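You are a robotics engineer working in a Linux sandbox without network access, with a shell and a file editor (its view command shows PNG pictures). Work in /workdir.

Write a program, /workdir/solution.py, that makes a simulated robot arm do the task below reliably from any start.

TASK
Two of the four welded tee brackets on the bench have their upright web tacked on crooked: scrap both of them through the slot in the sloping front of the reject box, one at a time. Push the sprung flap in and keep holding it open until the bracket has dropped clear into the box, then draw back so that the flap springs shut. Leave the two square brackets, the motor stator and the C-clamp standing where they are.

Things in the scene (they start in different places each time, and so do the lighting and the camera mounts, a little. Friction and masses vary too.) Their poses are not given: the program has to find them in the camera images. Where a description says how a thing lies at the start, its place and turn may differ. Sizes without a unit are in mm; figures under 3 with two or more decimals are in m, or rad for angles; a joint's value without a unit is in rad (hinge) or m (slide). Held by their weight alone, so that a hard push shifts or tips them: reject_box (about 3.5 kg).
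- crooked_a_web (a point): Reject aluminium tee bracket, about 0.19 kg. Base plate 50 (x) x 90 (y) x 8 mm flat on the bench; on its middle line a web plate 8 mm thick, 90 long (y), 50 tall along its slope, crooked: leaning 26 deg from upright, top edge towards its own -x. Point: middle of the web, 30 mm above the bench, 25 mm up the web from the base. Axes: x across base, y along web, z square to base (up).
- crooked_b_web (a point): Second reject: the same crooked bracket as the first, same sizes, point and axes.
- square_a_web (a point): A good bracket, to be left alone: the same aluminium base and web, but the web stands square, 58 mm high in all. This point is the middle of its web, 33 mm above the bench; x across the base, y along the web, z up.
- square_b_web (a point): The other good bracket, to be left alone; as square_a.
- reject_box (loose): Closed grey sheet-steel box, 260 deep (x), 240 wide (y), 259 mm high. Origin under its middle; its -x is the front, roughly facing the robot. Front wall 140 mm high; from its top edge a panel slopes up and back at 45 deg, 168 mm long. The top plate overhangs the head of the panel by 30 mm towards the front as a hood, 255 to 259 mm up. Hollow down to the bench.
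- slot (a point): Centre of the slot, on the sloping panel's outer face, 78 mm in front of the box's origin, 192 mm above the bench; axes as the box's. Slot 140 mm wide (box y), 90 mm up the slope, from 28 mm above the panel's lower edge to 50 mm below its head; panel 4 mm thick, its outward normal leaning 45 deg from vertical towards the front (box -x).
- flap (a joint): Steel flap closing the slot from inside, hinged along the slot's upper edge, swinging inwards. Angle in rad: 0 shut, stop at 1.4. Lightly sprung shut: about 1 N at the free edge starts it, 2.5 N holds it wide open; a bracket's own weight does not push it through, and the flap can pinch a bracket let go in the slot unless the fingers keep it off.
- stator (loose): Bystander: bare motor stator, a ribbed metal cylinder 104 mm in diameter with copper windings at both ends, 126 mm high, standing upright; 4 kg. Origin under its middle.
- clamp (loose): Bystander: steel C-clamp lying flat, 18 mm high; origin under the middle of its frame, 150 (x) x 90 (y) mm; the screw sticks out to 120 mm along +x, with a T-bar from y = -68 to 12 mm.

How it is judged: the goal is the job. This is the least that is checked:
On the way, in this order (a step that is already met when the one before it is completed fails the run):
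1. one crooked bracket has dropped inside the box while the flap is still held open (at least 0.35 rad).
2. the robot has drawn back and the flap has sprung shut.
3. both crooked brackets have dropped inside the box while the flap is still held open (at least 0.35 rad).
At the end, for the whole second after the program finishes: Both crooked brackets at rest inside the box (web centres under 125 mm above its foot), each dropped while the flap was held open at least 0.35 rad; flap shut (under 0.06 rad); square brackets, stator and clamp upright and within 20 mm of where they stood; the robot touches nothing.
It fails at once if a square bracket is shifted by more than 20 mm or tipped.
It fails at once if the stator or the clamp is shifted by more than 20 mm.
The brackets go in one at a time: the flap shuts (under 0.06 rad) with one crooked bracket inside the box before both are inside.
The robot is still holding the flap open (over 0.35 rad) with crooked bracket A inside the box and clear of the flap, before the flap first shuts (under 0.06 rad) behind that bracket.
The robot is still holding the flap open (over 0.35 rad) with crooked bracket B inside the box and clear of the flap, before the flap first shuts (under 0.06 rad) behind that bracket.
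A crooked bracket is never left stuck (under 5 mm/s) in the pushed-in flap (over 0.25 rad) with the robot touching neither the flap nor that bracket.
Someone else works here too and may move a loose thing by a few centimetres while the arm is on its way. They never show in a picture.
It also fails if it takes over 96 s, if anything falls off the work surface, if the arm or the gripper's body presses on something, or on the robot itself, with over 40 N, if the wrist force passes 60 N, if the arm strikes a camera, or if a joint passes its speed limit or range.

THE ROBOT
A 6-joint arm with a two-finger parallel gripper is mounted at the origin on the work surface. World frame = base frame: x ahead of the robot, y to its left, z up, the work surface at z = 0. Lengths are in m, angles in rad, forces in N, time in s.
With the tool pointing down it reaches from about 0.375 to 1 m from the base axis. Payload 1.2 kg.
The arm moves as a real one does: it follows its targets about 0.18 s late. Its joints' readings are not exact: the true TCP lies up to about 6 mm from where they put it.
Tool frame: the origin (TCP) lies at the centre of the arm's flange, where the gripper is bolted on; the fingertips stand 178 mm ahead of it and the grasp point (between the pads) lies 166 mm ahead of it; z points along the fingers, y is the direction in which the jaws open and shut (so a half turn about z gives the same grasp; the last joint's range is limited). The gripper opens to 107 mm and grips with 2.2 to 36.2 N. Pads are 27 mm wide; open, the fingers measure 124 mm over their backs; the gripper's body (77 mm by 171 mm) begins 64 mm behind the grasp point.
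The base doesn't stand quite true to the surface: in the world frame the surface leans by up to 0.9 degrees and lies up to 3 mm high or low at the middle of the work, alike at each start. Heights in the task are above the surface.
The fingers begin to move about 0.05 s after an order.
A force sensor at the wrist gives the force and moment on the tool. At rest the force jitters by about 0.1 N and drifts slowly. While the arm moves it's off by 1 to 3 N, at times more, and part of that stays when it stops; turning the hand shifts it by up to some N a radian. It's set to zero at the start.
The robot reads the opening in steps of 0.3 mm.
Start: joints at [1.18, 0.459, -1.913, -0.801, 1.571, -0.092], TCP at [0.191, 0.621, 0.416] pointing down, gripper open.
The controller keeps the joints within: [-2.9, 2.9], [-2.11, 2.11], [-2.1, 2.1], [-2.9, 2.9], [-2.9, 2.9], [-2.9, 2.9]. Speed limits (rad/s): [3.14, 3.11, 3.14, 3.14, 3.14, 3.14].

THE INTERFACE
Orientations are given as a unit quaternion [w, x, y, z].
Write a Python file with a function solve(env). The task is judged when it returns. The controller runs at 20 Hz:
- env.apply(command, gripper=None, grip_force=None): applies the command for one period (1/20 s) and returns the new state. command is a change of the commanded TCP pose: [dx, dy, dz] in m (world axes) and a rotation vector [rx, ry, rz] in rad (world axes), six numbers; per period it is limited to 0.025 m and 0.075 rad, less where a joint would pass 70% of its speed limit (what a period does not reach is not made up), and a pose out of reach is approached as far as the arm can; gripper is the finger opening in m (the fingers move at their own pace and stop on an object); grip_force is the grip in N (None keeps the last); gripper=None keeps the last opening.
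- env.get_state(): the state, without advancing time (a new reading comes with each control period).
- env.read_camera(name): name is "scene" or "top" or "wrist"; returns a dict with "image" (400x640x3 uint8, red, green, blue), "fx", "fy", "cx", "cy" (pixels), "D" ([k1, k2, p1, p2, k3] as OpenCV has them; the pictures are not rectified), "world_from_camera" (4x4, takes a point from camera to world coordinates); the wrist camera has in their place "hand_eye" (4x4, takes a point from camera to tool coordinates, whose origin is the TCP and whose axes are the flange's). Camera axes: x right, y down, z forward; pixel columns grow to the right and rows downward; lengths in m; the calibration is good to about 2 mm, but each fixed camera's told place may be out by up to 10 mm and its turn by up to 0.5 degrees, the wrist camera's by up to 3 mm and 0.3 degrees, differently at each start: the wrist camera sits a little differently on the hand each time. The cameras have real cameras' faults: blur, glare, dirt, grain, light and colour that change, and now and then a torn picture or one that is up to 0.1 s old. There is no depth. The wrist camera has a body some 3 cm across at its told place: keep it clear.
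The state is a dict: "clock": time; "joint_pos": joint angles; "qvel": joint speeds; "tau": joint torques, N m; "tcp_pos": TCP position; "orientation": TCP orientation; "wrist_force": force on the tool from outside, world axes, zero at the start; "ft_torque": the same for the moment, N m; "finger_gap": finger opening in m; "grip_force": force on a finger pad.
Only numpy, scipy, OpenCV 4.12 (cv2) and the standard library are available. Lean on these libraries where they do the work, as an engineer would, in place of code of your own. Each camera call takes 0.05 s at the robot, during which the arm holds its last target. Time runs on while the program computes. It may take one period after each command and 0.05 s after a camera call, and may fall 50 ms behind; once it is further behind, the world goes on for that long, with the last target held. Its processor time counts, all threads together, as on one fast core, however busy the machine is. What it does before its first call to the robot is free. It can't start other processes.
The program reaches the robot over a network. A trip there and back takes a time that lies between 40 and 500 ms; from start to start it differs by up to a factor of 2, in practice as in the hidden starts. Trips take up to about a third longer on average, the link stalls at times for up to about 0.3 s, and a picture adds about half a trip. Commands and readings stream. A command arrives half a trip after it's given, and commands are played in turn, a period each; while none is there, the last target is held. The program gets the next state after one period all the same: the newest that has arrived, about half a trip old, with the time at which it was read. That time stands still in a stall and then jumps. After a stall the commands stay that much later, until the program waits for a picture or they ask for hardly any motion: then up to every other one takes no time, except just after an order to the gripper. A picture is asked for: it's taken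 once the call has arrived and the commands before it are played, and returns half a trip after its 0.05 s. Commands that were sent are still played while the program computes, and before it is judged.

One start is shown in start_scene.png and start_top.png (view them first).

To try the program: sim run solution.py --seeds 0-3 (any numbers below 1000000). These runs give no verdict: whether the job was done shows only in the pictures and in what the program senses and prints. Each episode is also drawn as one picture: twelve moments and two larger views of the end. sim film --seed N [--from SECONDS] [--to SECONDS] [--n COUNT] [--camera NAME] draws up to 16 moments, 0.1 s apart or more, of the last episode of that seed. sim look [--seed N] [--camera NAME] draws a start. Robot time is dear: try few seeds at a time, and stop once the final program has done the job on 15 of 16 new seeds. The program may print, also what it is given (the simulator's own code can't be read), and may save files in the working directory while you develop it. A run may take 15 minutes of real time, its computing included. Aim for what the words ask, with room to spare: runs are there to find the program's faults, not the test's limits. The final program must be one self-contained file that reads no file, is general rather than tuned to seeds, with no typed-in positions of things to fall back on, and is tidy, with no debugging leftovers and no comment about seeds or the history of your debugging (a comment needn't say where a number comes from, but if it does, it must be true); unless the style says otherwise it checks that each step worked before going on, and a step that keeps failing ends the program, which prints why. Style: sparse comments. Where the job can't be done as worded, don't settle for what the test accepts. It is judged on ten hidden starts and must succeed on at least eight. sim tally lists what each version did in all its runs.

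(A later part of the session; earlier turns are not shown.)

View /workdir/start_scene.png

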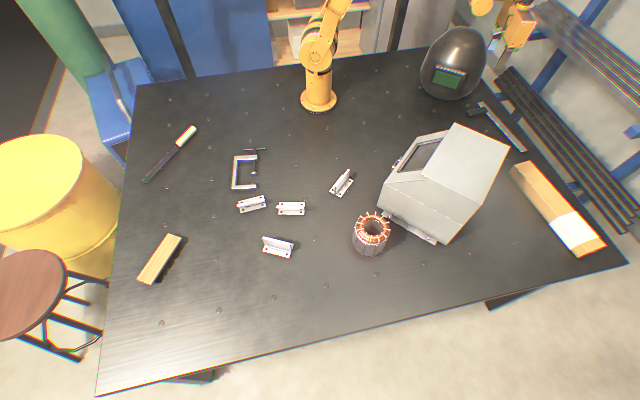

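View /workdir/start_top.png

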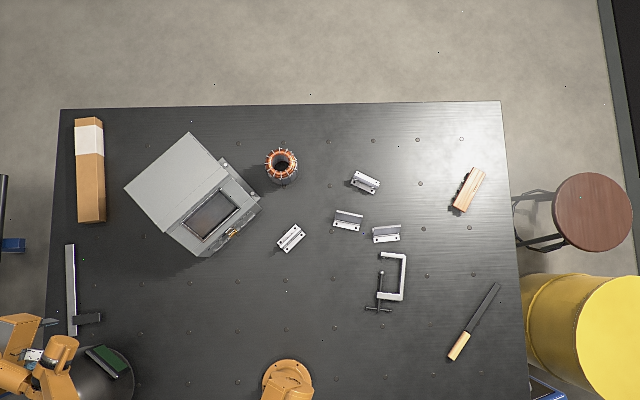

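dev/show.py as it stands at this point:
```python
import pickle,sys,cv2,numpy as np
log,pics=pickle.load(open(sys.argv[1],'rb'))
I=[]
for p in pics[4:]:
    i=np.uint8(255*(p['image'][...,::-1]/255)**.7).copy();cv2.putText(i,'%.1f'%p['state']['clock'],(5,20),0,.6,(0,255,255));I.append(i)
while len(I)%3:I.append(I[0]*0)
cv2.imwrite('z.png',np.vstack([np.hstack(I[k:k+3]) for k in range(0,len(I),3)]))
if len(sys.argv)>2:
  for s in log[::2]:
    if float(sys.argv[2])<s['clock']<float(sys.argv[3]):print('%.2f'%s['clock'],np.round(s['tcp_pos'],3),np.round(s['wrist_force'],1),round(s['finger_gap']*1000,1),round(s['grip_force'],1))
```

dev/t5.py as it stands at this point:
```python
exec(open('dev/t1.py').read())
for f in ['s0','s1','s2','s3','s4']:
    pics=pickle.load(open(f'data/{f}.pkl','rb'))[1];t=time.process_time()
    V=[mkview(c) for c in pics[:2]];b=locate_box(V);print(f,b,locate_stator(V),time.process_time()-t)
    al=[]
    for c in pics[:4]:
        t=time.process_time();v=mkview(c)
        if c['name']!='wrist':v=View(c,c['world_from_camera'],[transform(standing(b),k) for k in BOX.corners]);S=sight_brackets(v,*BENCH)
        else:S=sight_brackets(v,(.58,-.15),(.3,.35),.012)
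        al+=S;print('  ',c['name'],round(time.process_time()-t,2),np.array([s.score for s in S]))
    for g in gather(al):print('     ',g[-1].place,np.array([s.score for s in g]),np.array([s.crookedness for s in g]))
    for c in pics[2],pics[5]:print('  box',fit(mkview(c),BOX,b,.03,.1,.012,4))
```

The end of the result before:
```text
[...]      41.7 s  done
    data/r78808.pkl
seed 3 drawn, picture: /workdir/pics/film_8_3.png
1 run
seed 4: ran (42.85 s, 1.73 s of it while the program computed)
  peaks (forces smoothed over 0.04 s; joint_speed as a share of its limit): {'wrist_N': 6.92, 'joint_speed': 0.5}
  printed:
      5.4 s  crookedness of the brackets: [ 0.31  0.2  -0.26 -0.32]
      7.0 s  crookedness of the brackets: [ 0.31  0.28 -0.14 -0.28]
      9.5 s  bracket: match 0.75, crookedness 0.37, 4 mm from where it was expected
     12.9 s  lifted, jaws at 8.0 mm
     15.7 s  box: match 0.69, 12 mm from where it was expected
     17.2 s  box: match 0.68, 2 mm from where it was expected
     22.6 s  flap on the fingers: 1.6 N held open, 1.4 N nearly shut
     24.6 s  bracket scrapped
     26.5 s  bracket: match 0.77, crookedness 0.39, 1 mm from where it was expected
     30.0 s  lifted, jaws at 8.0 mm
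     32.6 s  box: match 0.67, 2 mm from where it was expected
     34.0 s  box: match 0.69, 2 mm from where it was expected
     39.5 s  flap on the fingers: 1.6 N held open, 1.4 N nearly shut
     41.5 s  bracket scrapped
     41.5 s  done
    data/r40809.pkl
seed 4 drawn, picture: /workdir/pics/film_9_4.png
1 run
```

```bash
cd /workdir; sim film --seed 3 --from 17.5 --to 23.5 --n 16 --camera wrist; python3 dev/show.py data/r78808.pkl
```

View /workdir/pics/part_2_3.png

View /workdir/pics/film_9_4.png

```text
picture: /workdir/pics/part_2_3.png
```

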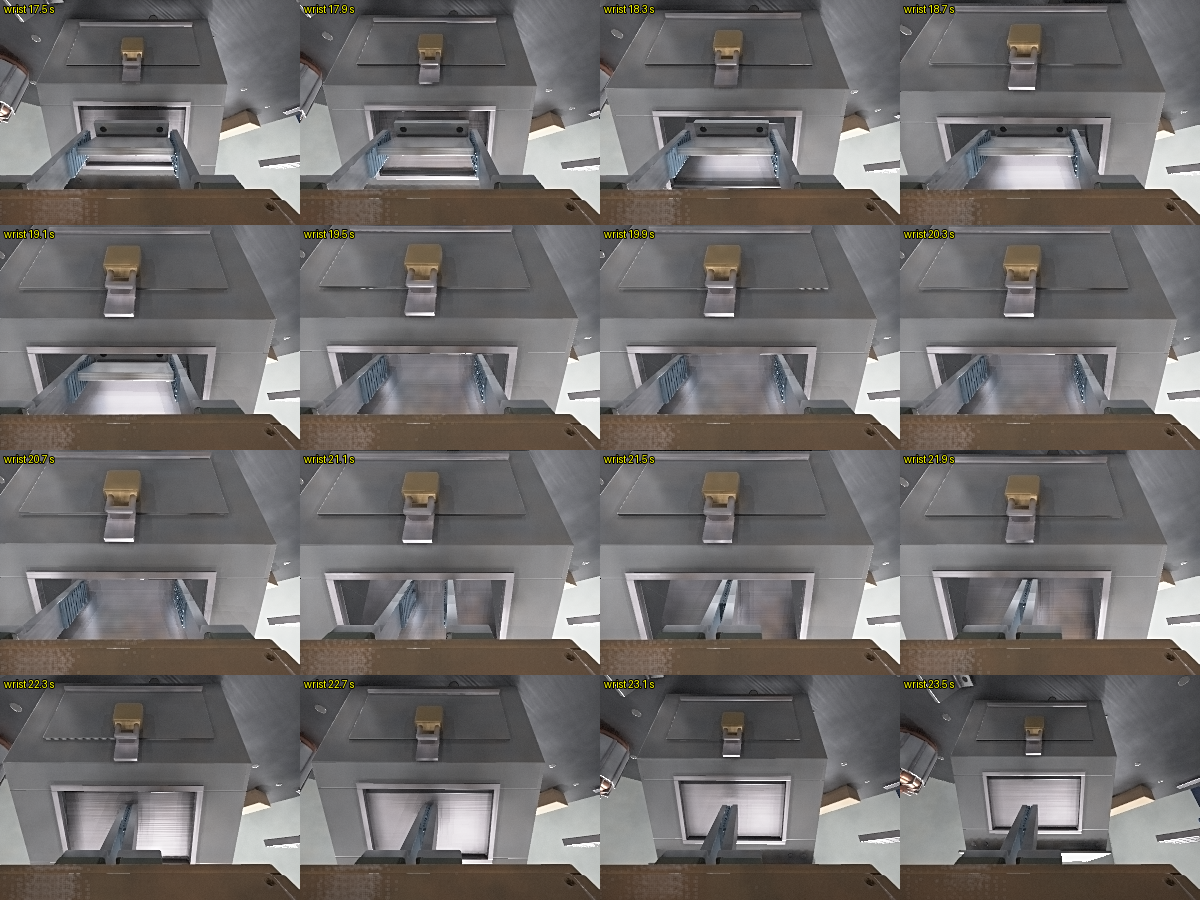

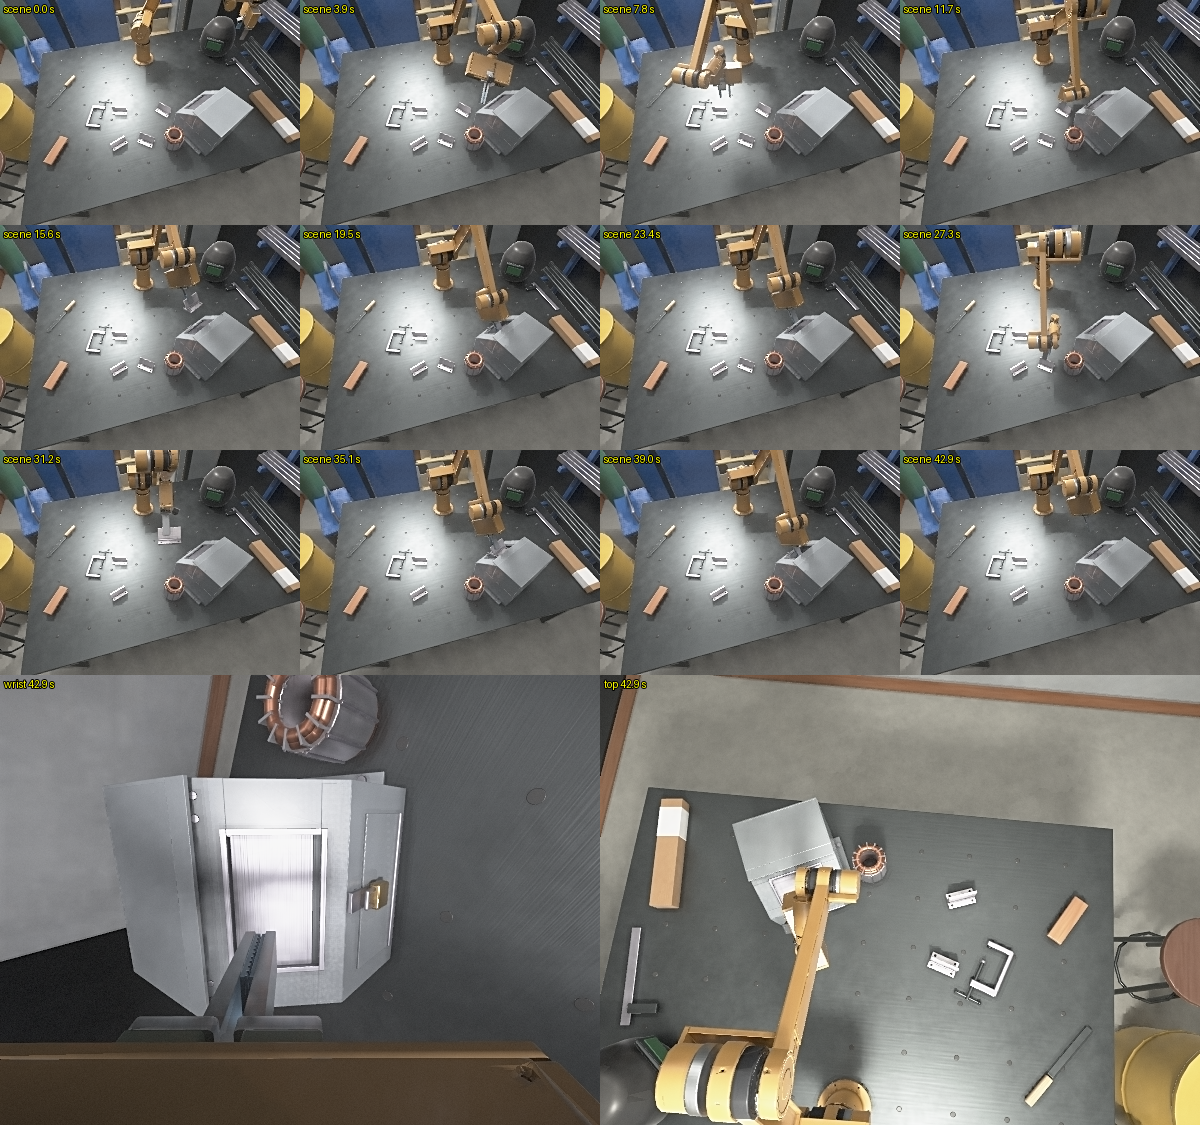

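```bash
cd /workdir; sim run dev/run.py --seeds 5-9 | grep -v "flap on\|scrapped"
```

```bash
cd /workdir; cat > dev/t6.py <<'E'
import pickle,glob,time
exec(open('solution.py').read())
np.set_printoptions(precision=3,suppress=True,linewidth=170)
rng=np.random.default_rng(1);ims=[]
for f in sorted(glob.glob('data/r*.pkl')):
    log,pics=pickle.load(open(f,'rb'))
    V=[View(p,p['world_from_camera']) for p in pics[:2]];box=locate_box(V);st=locate_stator(V)
    u,v=V[1].project(np.r_[st,.126]).astype(int);im=V[1].image.copy()
    for a in np.arange(0,6.28,.3):cv2.circle(im,tuple(V[1].project(np.r_[st+.052*np.array([np.cos(a),np.sin(a)]),.12]).round().astype(int).tolist()),0,(0,255,0),-1)
    ims.append(cv2.resize(im[v-35:v+35,u-35:u+35,::-1],None,fx=3,fy=3))
    for p in pics[4:]:
        s=p['state'];T=forward(s['joint_pos']);g=s['finger_gap'];own=[grid(*b) for b in hand_blocks(g)]
        isbox=abs(g-.008)<.003 or abs(g-.09)<.003
        if isbox: own.append(grid([-.045,.045],[-.026,.026],[.15,.21]) if g<.05 else grid([-.026,.026],[-.045,.045],[.15,.2]))
        view=View(p,T@p['hand_eye'],[transform(T,o) for o in own]);E=[];t=time.process_time()
        if isbox:
            F=lambda b:max(fit(view,BOX,b,.012,.04,.008,3),fit(view,BOX,b,.055,.15,.008,4),key=lambda f:f[0])
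            sc,ref=F(F(box)[1]);P=lambda b:(standing(b)@PANEL)[:3,3]
        else:
            c=(T@[0,0,GRASP+STANDOFF+.02,1])[:2];r=max(sight_brackets(view,c,(.08,.08),.012),key=lambda s:s.score-5*apart(s.place,c))
            F=lambda b:examine(view,b,.05,.25,.008)[:2];sc,ref=F(r.place);P=lambda b:b[:3]
        for k in range(8):
            a=rng.uniform(0,6.28);d=.042*(k>2)+.004
            E.append(1000*np.linalg.norm(P(F(ref+[d*np.cos(a),d*np.sin(a),rng.uniform(-.004,.004),rng.uniform(-.1,.1)*(k>2)])[1])-P(ref)))
        print(f,'box' if isbox else 'brk','%.2f'%sc,ref,np.round(E,1))
cv2.imwrite('z.png',np.hstack(ims))
E
export OMP_NUM_THREADS=1 OPENBLAS_NUM_THREADS=1; python3 dev/t6.py
```

View /workdir/z.png

```text
seed 5: ran (50.95 s, 1.4 s of it while the program computed)
  peaks (forces smoothed over 0.04 s; joint_speed as a share of its limit): {'wrist_N': 7.05, 'joint_speed': 0.51}
  printed:
      6.5 s  crookedness of the brackets: [ 0.3   0.16 -0.09 -0.37]
      8.2 s  crookedness of the brackets: [ 0.24  0.16 -0.16 -0.3 ]
     14.1 s  bracket: match 0.77, crookedness 0.22, 4 mm from where it was expected
     17.6 s  lifted, jaws at 8.0 mm
     22.9 s  box: match 0.69, 10 mm from where it was expected
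     24.3 s  box: match 0.63, 1 mm from where it was expected
     34.0 s  bracket: match 0.77, crookedness 0.37, 1 mm from where it was expected
     37.4 s  lifted, jaws at 89.8 mm
     40.9 s  box: match 0.72, 3 mm from where it was expected
     42.4 s  box: match 0.80, 1 mm from where it was expected
     49.6 s  done
    data/r76510.pkl
seed 6: ran (49.91 s, 1.68 s of it while the program computed)
  peaks (forces smoothed over 0.04 s; joint_speed as a share of its limit): {'wrist_N': 7.24, 'joint_speed': 0.5}
  printed:
      5.4 s  crookedness of the brackets: [ 0.24  0.14 -0.23 -0.23]
      7.2 s  crookedness of the brackets: [ 0.26  0.19 -0.25 -0.27]
      9.7 s  bracket: match 0.68, crookedness 0.37, 3 mm from where it was expected
     13.1 s  lifted, jaws at 8.0 mm
     15.6 s  box: match 0.60, 6 mm from where it was expected
     17.2 s  box: match 0.62, 4 mm from where it was expected
     30.5 s  bracket: match 0.69, crookedness 0.43, 4 mm from where it was expected
     33.9 s  lifted, jaws at 8.0 mm
     39.6 s  box: match 0.58, 4 mm from where it was expected
     41.0 s  box: match 0.62, 2 mm from where it was expected
     48.5 s  done
    data/r21085.pkl
seed 7: ran (58.06 s, 1.84 s of it while the program computed)
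  peaks (forces smoothed over 0.04 s; joint_speed as a share of its limit): {'wrist_N': 7.33, 'joint_speed': 0.51}
  printed:
      6.7 s  crookedness of the brackets: [ 0.25  0.22 -0.25 -0.28]
      8.5 s  crookedness of the brackets: [ 0.25  0.17 -0.24 -0.26]
     14.3 s  bracket: match 0.71, crookedness 0.35, 2 mm from where it was expected
     17.9 s  lifted, jaws at 8.0 mm
     23.7 s  box: match 0.73, 7 mm from where it was expected
     25.2 s  box: match 0.70, 1 mm from where it was expected
     38.4 s  bracket: match 0.80, crookedness 0.38, 4 mm from where it was expected
     41.9 s  lifted, jaws at 8.0 mm
     47.7 s  box: match 0.72, 1 mm from where it was expected
     49.2 s  box: match 0.67, 1 mm from where it was expected
     56.7 s  done
    data/r08649.pkl
seed 8: ran (47.01 s, 1.86 s of it while the program computed)
  peaks (forces smoothed over 0.04 s; joint_speed as a share of its limit): {'wrist_N': 6.96, 'joint_speed': 0.51}; upsets: ['crooked_a was moved 16 mm at 10.3 s']
  printed:
      6.8 s  crookedness of the brackets: [ 0.29  0.11 -0.18 -0.26]
      8.5 s  crookedness of the brackets: [ 0.22  0.13 -0.1  -0.29]
     11.3 s  bracket: match 0.73, crookedness 0.38, 2 mm from where it was expected
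     14.8 s  lifted, jaws at 8.0 mm
     16.9 s  box: match 0.77, 12 mm from where it was expected
     18.5 s  box: match 0.72, 1 mm from where it was expected
     29.7 s  bracket: match 0.71, crookedness 0.33, 13 mm from where it was expected
     30.7 s  bracket: match 0.70, crookedness 0.31, 0 mm from where it was expected
     34.2 s  lifted, jaws at 8.0 mm
     36.4 s  box: match 0.70, 2 mm from where it was expected
     37.9 s  box: match 0.73, 1 mm from where it was expected
     45.6 s  done
    data/r39083.pkl
seed 9: ran (50.88 s, 1.88 s of it while the program computed)
  peaks (forces smoothed over 0.04 s; joint_speed as a share of its limit): {'wrist_N': 11.77, 'joint_speed': 0.51}; upsets: ['crooked_a was moved 22 mm at 9.9 s']
  printed:
      6.8 s  crookedness of the brackets: [ 0.34  0.16 -0.18 -0.3 ]
      8.6 s  crookedness of the brackets: [ 0.28  0.19 -0.23 -0.24]
     10.9 s  bracket: match 0.81, crookedness 0.54, 22 mm from where it was expected
     12.0 s  bracket: match 0.79, crookedness 0.33, 0 mm from where it was expected
     15.5 s  lifted, jaws at 8.0 mm
     17.2 s  box: match 0.69, 13 mm from where it was expected
     18.8 s  box: match 0.64, 1 mm from where it was expected
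     31.4 s  bracket: match 0.84, crookedness 0.36, 5 mm from where it was expected
     34.9 s  lifted, jaws at 89.8 mm
     40.5 s  box: match 0.91, 3 mm from where it was expected
     42.0 s  box: match 0.75, 0 mm from where it was expected
     49.5 s  done
    data/r45741.pkl
seed 5 drawn, picture: /workdir/pics/film_14_5.png
seed 6 drawn, picture: /workdir/pics/film_14_6.png
seed 7 drawn, picture: /workdir/pics/film_14_7.png
seed 8 drawn, picture: /workdir/pics/film_14_8.png
seed 9 drawn, picture: /workdir/pics/film_14_9.png
5 run
```

```text
data/r08649.pkl brk 0.71 [ 0.544 -0.292 -0.007  1.242] [0.6 0.7 1.1 0.6 0.3 0.2 0.8 0.5]
data/r08649.pkl box 0.75 [ 0.571  0.284 -0.002  0.484] [0.7 0.5 0.4 0.3 0.3 0.1 1.  0.2]
data/r08649.pkl box 0.69 [ 0.571  0.284 -0.005  0.484] [0.3 0.3 0.3 0.8 0.7 0.4 0.3 0.8]
data/r08649.pkl brk 0.80 [ 0.539  0.    -0.006  3.868] [0.2 0.2 0.1 0.3 0.3 0.2 0.3 0.3]
data/r08649.pkl box 0.73 [ 0.571  0.283 -0.003  0.489] [0.5 0.2 0.5 1.2 0.3 1.3 1.  0.4]
data/r08649.pkl box 0.70 [ 0.571  0.282 -0.005  0.489] [0.5 0.5 0.2 0.5 0.3 0.8 0.2 0.3]
data/r21085.pkl brk 0.68 [ 0.714 -0.055 -0.005  5.06 ] [0.2 0.3 0.3 0.1 0.8 0.4 0.1 0.5]
data/r21085.pkl box 0.62 [ 0.542  0.274 -0.002  0.545] [0.4 0.4 0.2 0.5 0.5 0.4 0.6 0.3]
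data/r21085.pkl box 0.60 [ 0.544  0.274 -0.006  0.541] [1.3 0.2 0.2 0.2 0.8 0.4 0.4 0.3]
data/r21085.pkl brk 0.70 [ 0.538 -0.265 -0.005  1.273] [0.2 0.3 0.1 0.4 0.1 0.3 0.4 0.3]
data/r21085.pkl box 0.58 [ 0.542  0.274 -0.002  0.545] [0.4 0.5 0.4 0.4 0.5 0.8 0.6 0.5]
data/r21085.pkl box 0.60 [ 0.543  0.274 -0.005  0.545] [0.1 0.5 0.5 0.7 0.4 0.4 0.5 0.2]
data/r39083.pkl brk 0.73 [ 0.597 -0.142 -0.006  5.916] [0.5 0.8 0.2 0.3 0.2 1.2 0.3 0.3]
data/r39083.pkl box 0.80 [ 0.54   0.39  -0.003  0.707] [0.5 0.3 0.2 0.8 0.3 0.1 0.9 0.8]
data/r39083.pkl box 0.72 [ 0.541  0.39  -0.005  0.707] [0.6 0.5 0.3 0.3 0.1 0.2 0.5 0.2]
data/r39083.pkl brk 0.72 [ 0.451 -0.205 -0.009  3.843] [0.1 0.4 0.7 0.2 0.2 0.5 0.1 0.2]
data/r39083.pkl brk 0.70 [ 0.451 -0.205 -0.008  3.843] [0.2 0.1 0.6 0.3 0.3 0.2 0.2 0.4]
data/r39083.pkl box 0.69 [ 0.54   0.389 -0.003  0.707] [0.6 0.5 0.3 0.9 0.5 0.4 0.5 1. ]
data/r39083.pkl box 0.72 [ 0.541  0.389 -0.005  0.711] [0.1 0.6 0.5 0.9 0.8 0.7 0.2 0.4]
data/r40809.pkl brk 0.75 [ 0.513  0.011 -0.008  5.426] [0.4 0.4 0.6 0.6 0.4 0.7 0.5 0.1]
data/r40809.pkl box 0.70 [ 0.683  0.21  -0.006  0.426] [0.7 0.5 0.5 0.1 0.8 0.7 0.4 0.4]
data/r40809.pkl box 0.67 [ 0.685  0.21  -0.007  0.422] [0.5 0.5 0.4 0.4 0.6 0.4 0.6 0.5]
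data/r40809.pkl brk 0.77 [ 0.686 -0.141 -0.008  5.612] [0.1 0.3 0.7 0.8 0.6 0.3 0.1 0.5]
data/r40809.pkl box 0.68 [ 0.683  0.21  -0.006  0.426] [0.3 0.2 0.  0.2 0.8 0.3 0.6 0. ]
data/r40809.pkl box 0.67 [ 0.685  0.21  -0.007  0.426] [0.2 0.5 0.1 1.  0.9 0.2 0.3 0.3]
data/r45433.pkl brk 0.65 [ 0.464 -0.062 -0.006  5.041] [0.1 0.3 0.5 0.1 0.4 0.1 0.4 0.3]
data/r45433.pkl box 0.53 [ 0.603  0.358 -0.005  0.777] [0.4 0.4 0.5 0.6 0.4 0.4 0.5 0.4]
data/r45433.pkl box 0.59 [ 0.603  0.358 -0.006  0.776] [0.7 0.3 0.2 0.6 0.3 0.3 0.9 0.9]
data/r45433.pkl brk 0.40 [ 0.497  0.319 -0.001  0.785] [60.8  0.3 59.  78.8  2.  80.6 59.4 61.9]
data/r45433.pkl brk 0.81 [ 0.458 -0.184 -0.008  5.241] [0.3 0.1 0.2 0.1 0.1 0.2 0.2 0.4]
data/r45433.pkl box 0.56 [ 0.603  0.358 -0.005  0.777] [0.7 0.7 1.  0.4 0.2 1.3 0.3 0.4]
data/r45433.pkl box 0.58 [ 0.603  0.358 -0.006  0.776] [0.7 0.8 0.8 0.4 0.2 0.2 0.3 0.4]
data/r45433.pkl brk 0.39 [ 0.497  0.32  -0.004  0.785] [12.5 58.8 59.8 36.4 36.6 76.7 58.7 59.7]
data/r45741.pkl brk 0.81 [ 0.502 -0.207 -0.008  0.243] [0.1 0.3 0.1 0.3 0.4 0.4 0.3 0.2]
data/r45741.pkl brk 0.79 [ 0.502 -0.207 -0.008  0.236] [0.2 0.2 0.4 0.4 0.6 0.4 0.3 0.6]
data/r45741.pkl box 0.68 [ 0.622  0.197 -0.002  0.709] [0.5 0.6 0.8 0.7 0.3 0.5 0.3 0.4]
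data/r45741.pkl box 0.65 [ 0.622  0.197 -0.003  0.709] [0.4 0.6 0.3 0.7 0.5 0.2 0.2 0.8]
data/r45741.pkl brk 0.85 [ 0.671 -0.184 -0.006  4.508] [0.4 0.2 0.1 0.2 0.2 0.4 0.2 0.1]
data/r45741.pkl box 0.91 [ 0.62   0.197 -0.005  0.704] [0.5 0.3 0.3 0.3 0.8 0.5 0.4 0.5]
data/r45741.pkl box 0.76 [ 0.62   0.197 -0.005  0.704] [1.3 0.5 0.3 1.1 0.2 0.5 1.4 0. ]
data/r76510.pkl brk 0.77 [ 0.564 -0.401 -0.009  1.981] [0.5 0.6 0.3 0.3 0.2 0.2 0.1 0.4]
data/r76510.pkl box 0.68 [ 0.639  0.342 -0.004  0.509] [1.5 0.2 1.3 0.8 1.3 0.6 0.5 1. ]
data/r76510.pkl box 0.66 [ 0.639  0.341 -0.005  0.509] [0.3 0.6 0.1 1.1 0.3 0.4 0.9 0.3]
data/r76510.pkl brk 0.78 [ 0.615 -0.179 -0.009  3.65 ] [0.5 0.2 0.3 0.3 0.3 0.2 0.6 0.5]
data/r76510.pkl box 0.71 [ 0.638  0.339 -0.007  0.504] [0.5 0.4 0.2 0.9 0.5 0.5 0.5 0.4]
data/r76510.pkl box 0.79 [ 0.638  0.339 -0.008  0.501] [0.5 0.5 0.2 0.4 0.2 0.4 0.7 0.5]
data/r78808.pkl brk 0.76 [ 0.507 -0.178 -0.007  5.724] [0.1 0.1 0.  1.4 0.2 0.1 0.6 0.1]
data/r78808.pkl box 0.80 [ 0.606  0.216 -0.003  0.627] [0.6 0.2 0.4 0.3 0.7 1.  0.1 0.2]
data/r78808.pkl box 0.78 [ 0.606  0.216 -0.005  0.623] [0.2 1.  1.2 1.3 0.5 1.1 0.4 0.8]
data/r78808.pkl brk 0.85 [ 0.526 -0.011 -0.007  2.26 ] [0.1 0.3 0.1 0.2 0.7 0.3 0.3 0.2]
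data/r78808.pkl box 0.85 [ 0.607  0.216 -0.005  0.623] [0.1 0.2 0.5 0.3 0.2 0.1 0.2 0.3]
data/r78808.pkl box 0.74 [ 0.606  0.216 -0.005  0.623] [0.4 0.1 0.8 0.2 0.4 0.2 0.2 0.2]
```

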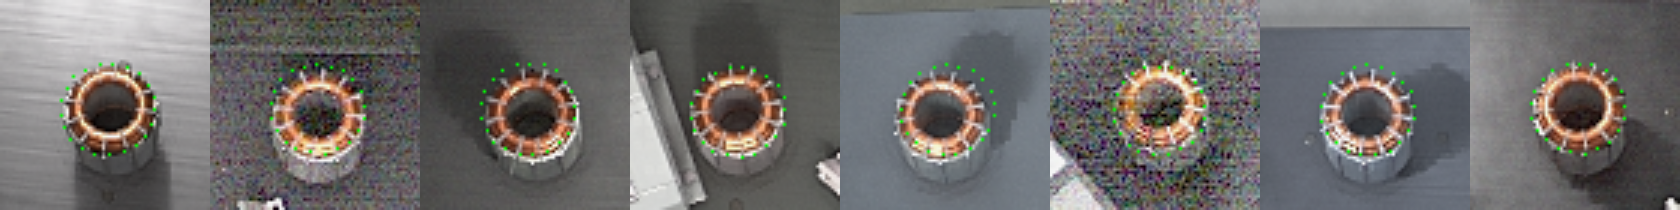

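```bash
cd /workdir; python3 - <<'E'
import pickle
exec(open('solution.py').read())
np.set_printoptions(precision=3,suppress=True,linewidth=170)
for f,t,p in(('r45741',9.9,[.519,-.195,.03]),('r39083',10.3,[.455,-.2,.03]),('r78808',4.4,[.525,-.205,.03])):
    log,_=pickle.load(open(f'data/{f}.pkl','rb'));s=min(log,key=lambda s:abs(s['clock']-t));T=forward(s['joint_pos'])
    g=backed(T,-GRASP)[:3,3];print(g-p,np.linalg.norm(g-p),np.linalg.norm(T[:3,3]-p))
log,_=pickle.load(open('data/r45741.pkl','rb'))
F=np.array([s['wrist_force'] for s in log]);d=np.linalg.norm(F[10:]-F[:-10],axis=1);i=d.argmax()
for s in log[i-4:i+26:2]:print(round(s['clock'],2),s['tcp_pos'],s['wrist_force'],s['finger_gap'])
I=[cv2.imread(f'pics/film_14_{k}.png')[675:] for k in range(5,10)];cv2.imwrite('z.png',np.vstack(I))
E
```

View /workdir/z.png

```text
[-0.027 -0.053  0.144] 0.1559120207830604 0.31729610539514586
[0.104 0.01  0.122] 0.16029146846796152 0.28022690342305573
[0.077 0.086 0.252] 0.27679823227617867 0.42228046472340336
14.22 [ 0.448 -0.22   0.192] [ 0.657  0.836 12.064] 0.011136
14.32 [ 0.448 -0.22   0.192] [ 0.616  0.769 11.986] 0.011136
14.43 [ 0.448 -0.22   0.192] [ 0.531  0.802 12.006] 0.011136
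14.53 [ 0.448 -0.22   0.192] [ 0.567  0.735 12.032] 0.011136
14.62 [ 0.448 -0.22   0.192] [1.666 1.408 9.572] 0.011136
14.72 [ 0.448 -0.22   0.194] [ 1.845  1.426 10.209] 0.009396
14.82 [ 0.448 -0.22   0.198] [-0.398  0.272 -1.67 ] 0.008004
14.93 [ 0.448 -0.22   0.206] [-0.036  0.808 -1.819] 0.008004
15.03 [ 0.448 -0.22   0.217] [ 0.362  1.14  -1.553] 0.008004
15.13 [ 0.448 -0.22   0.229] [ 0.037  0.871 -1.091] 0.008004
15.22 [ 0.448 -0.22   0.24 ] [-0.593  0.585 -1.609] 0.008004
15.32 [ 0.448 -0.22   0.251] [-0.235  0.479 -1.882] 0.008004
15.43 [ 0.448 -0.22   0.262] [-0.117  0.755 -1.797] 0.008004
15.53 [ 0.448 -0.22   0.271] [-0.326  0.717 -1.472] 0.008004
15.62 [ 0.448 -0.22   0.276] [-0.186  0.712 -0.771] 0.008004
```

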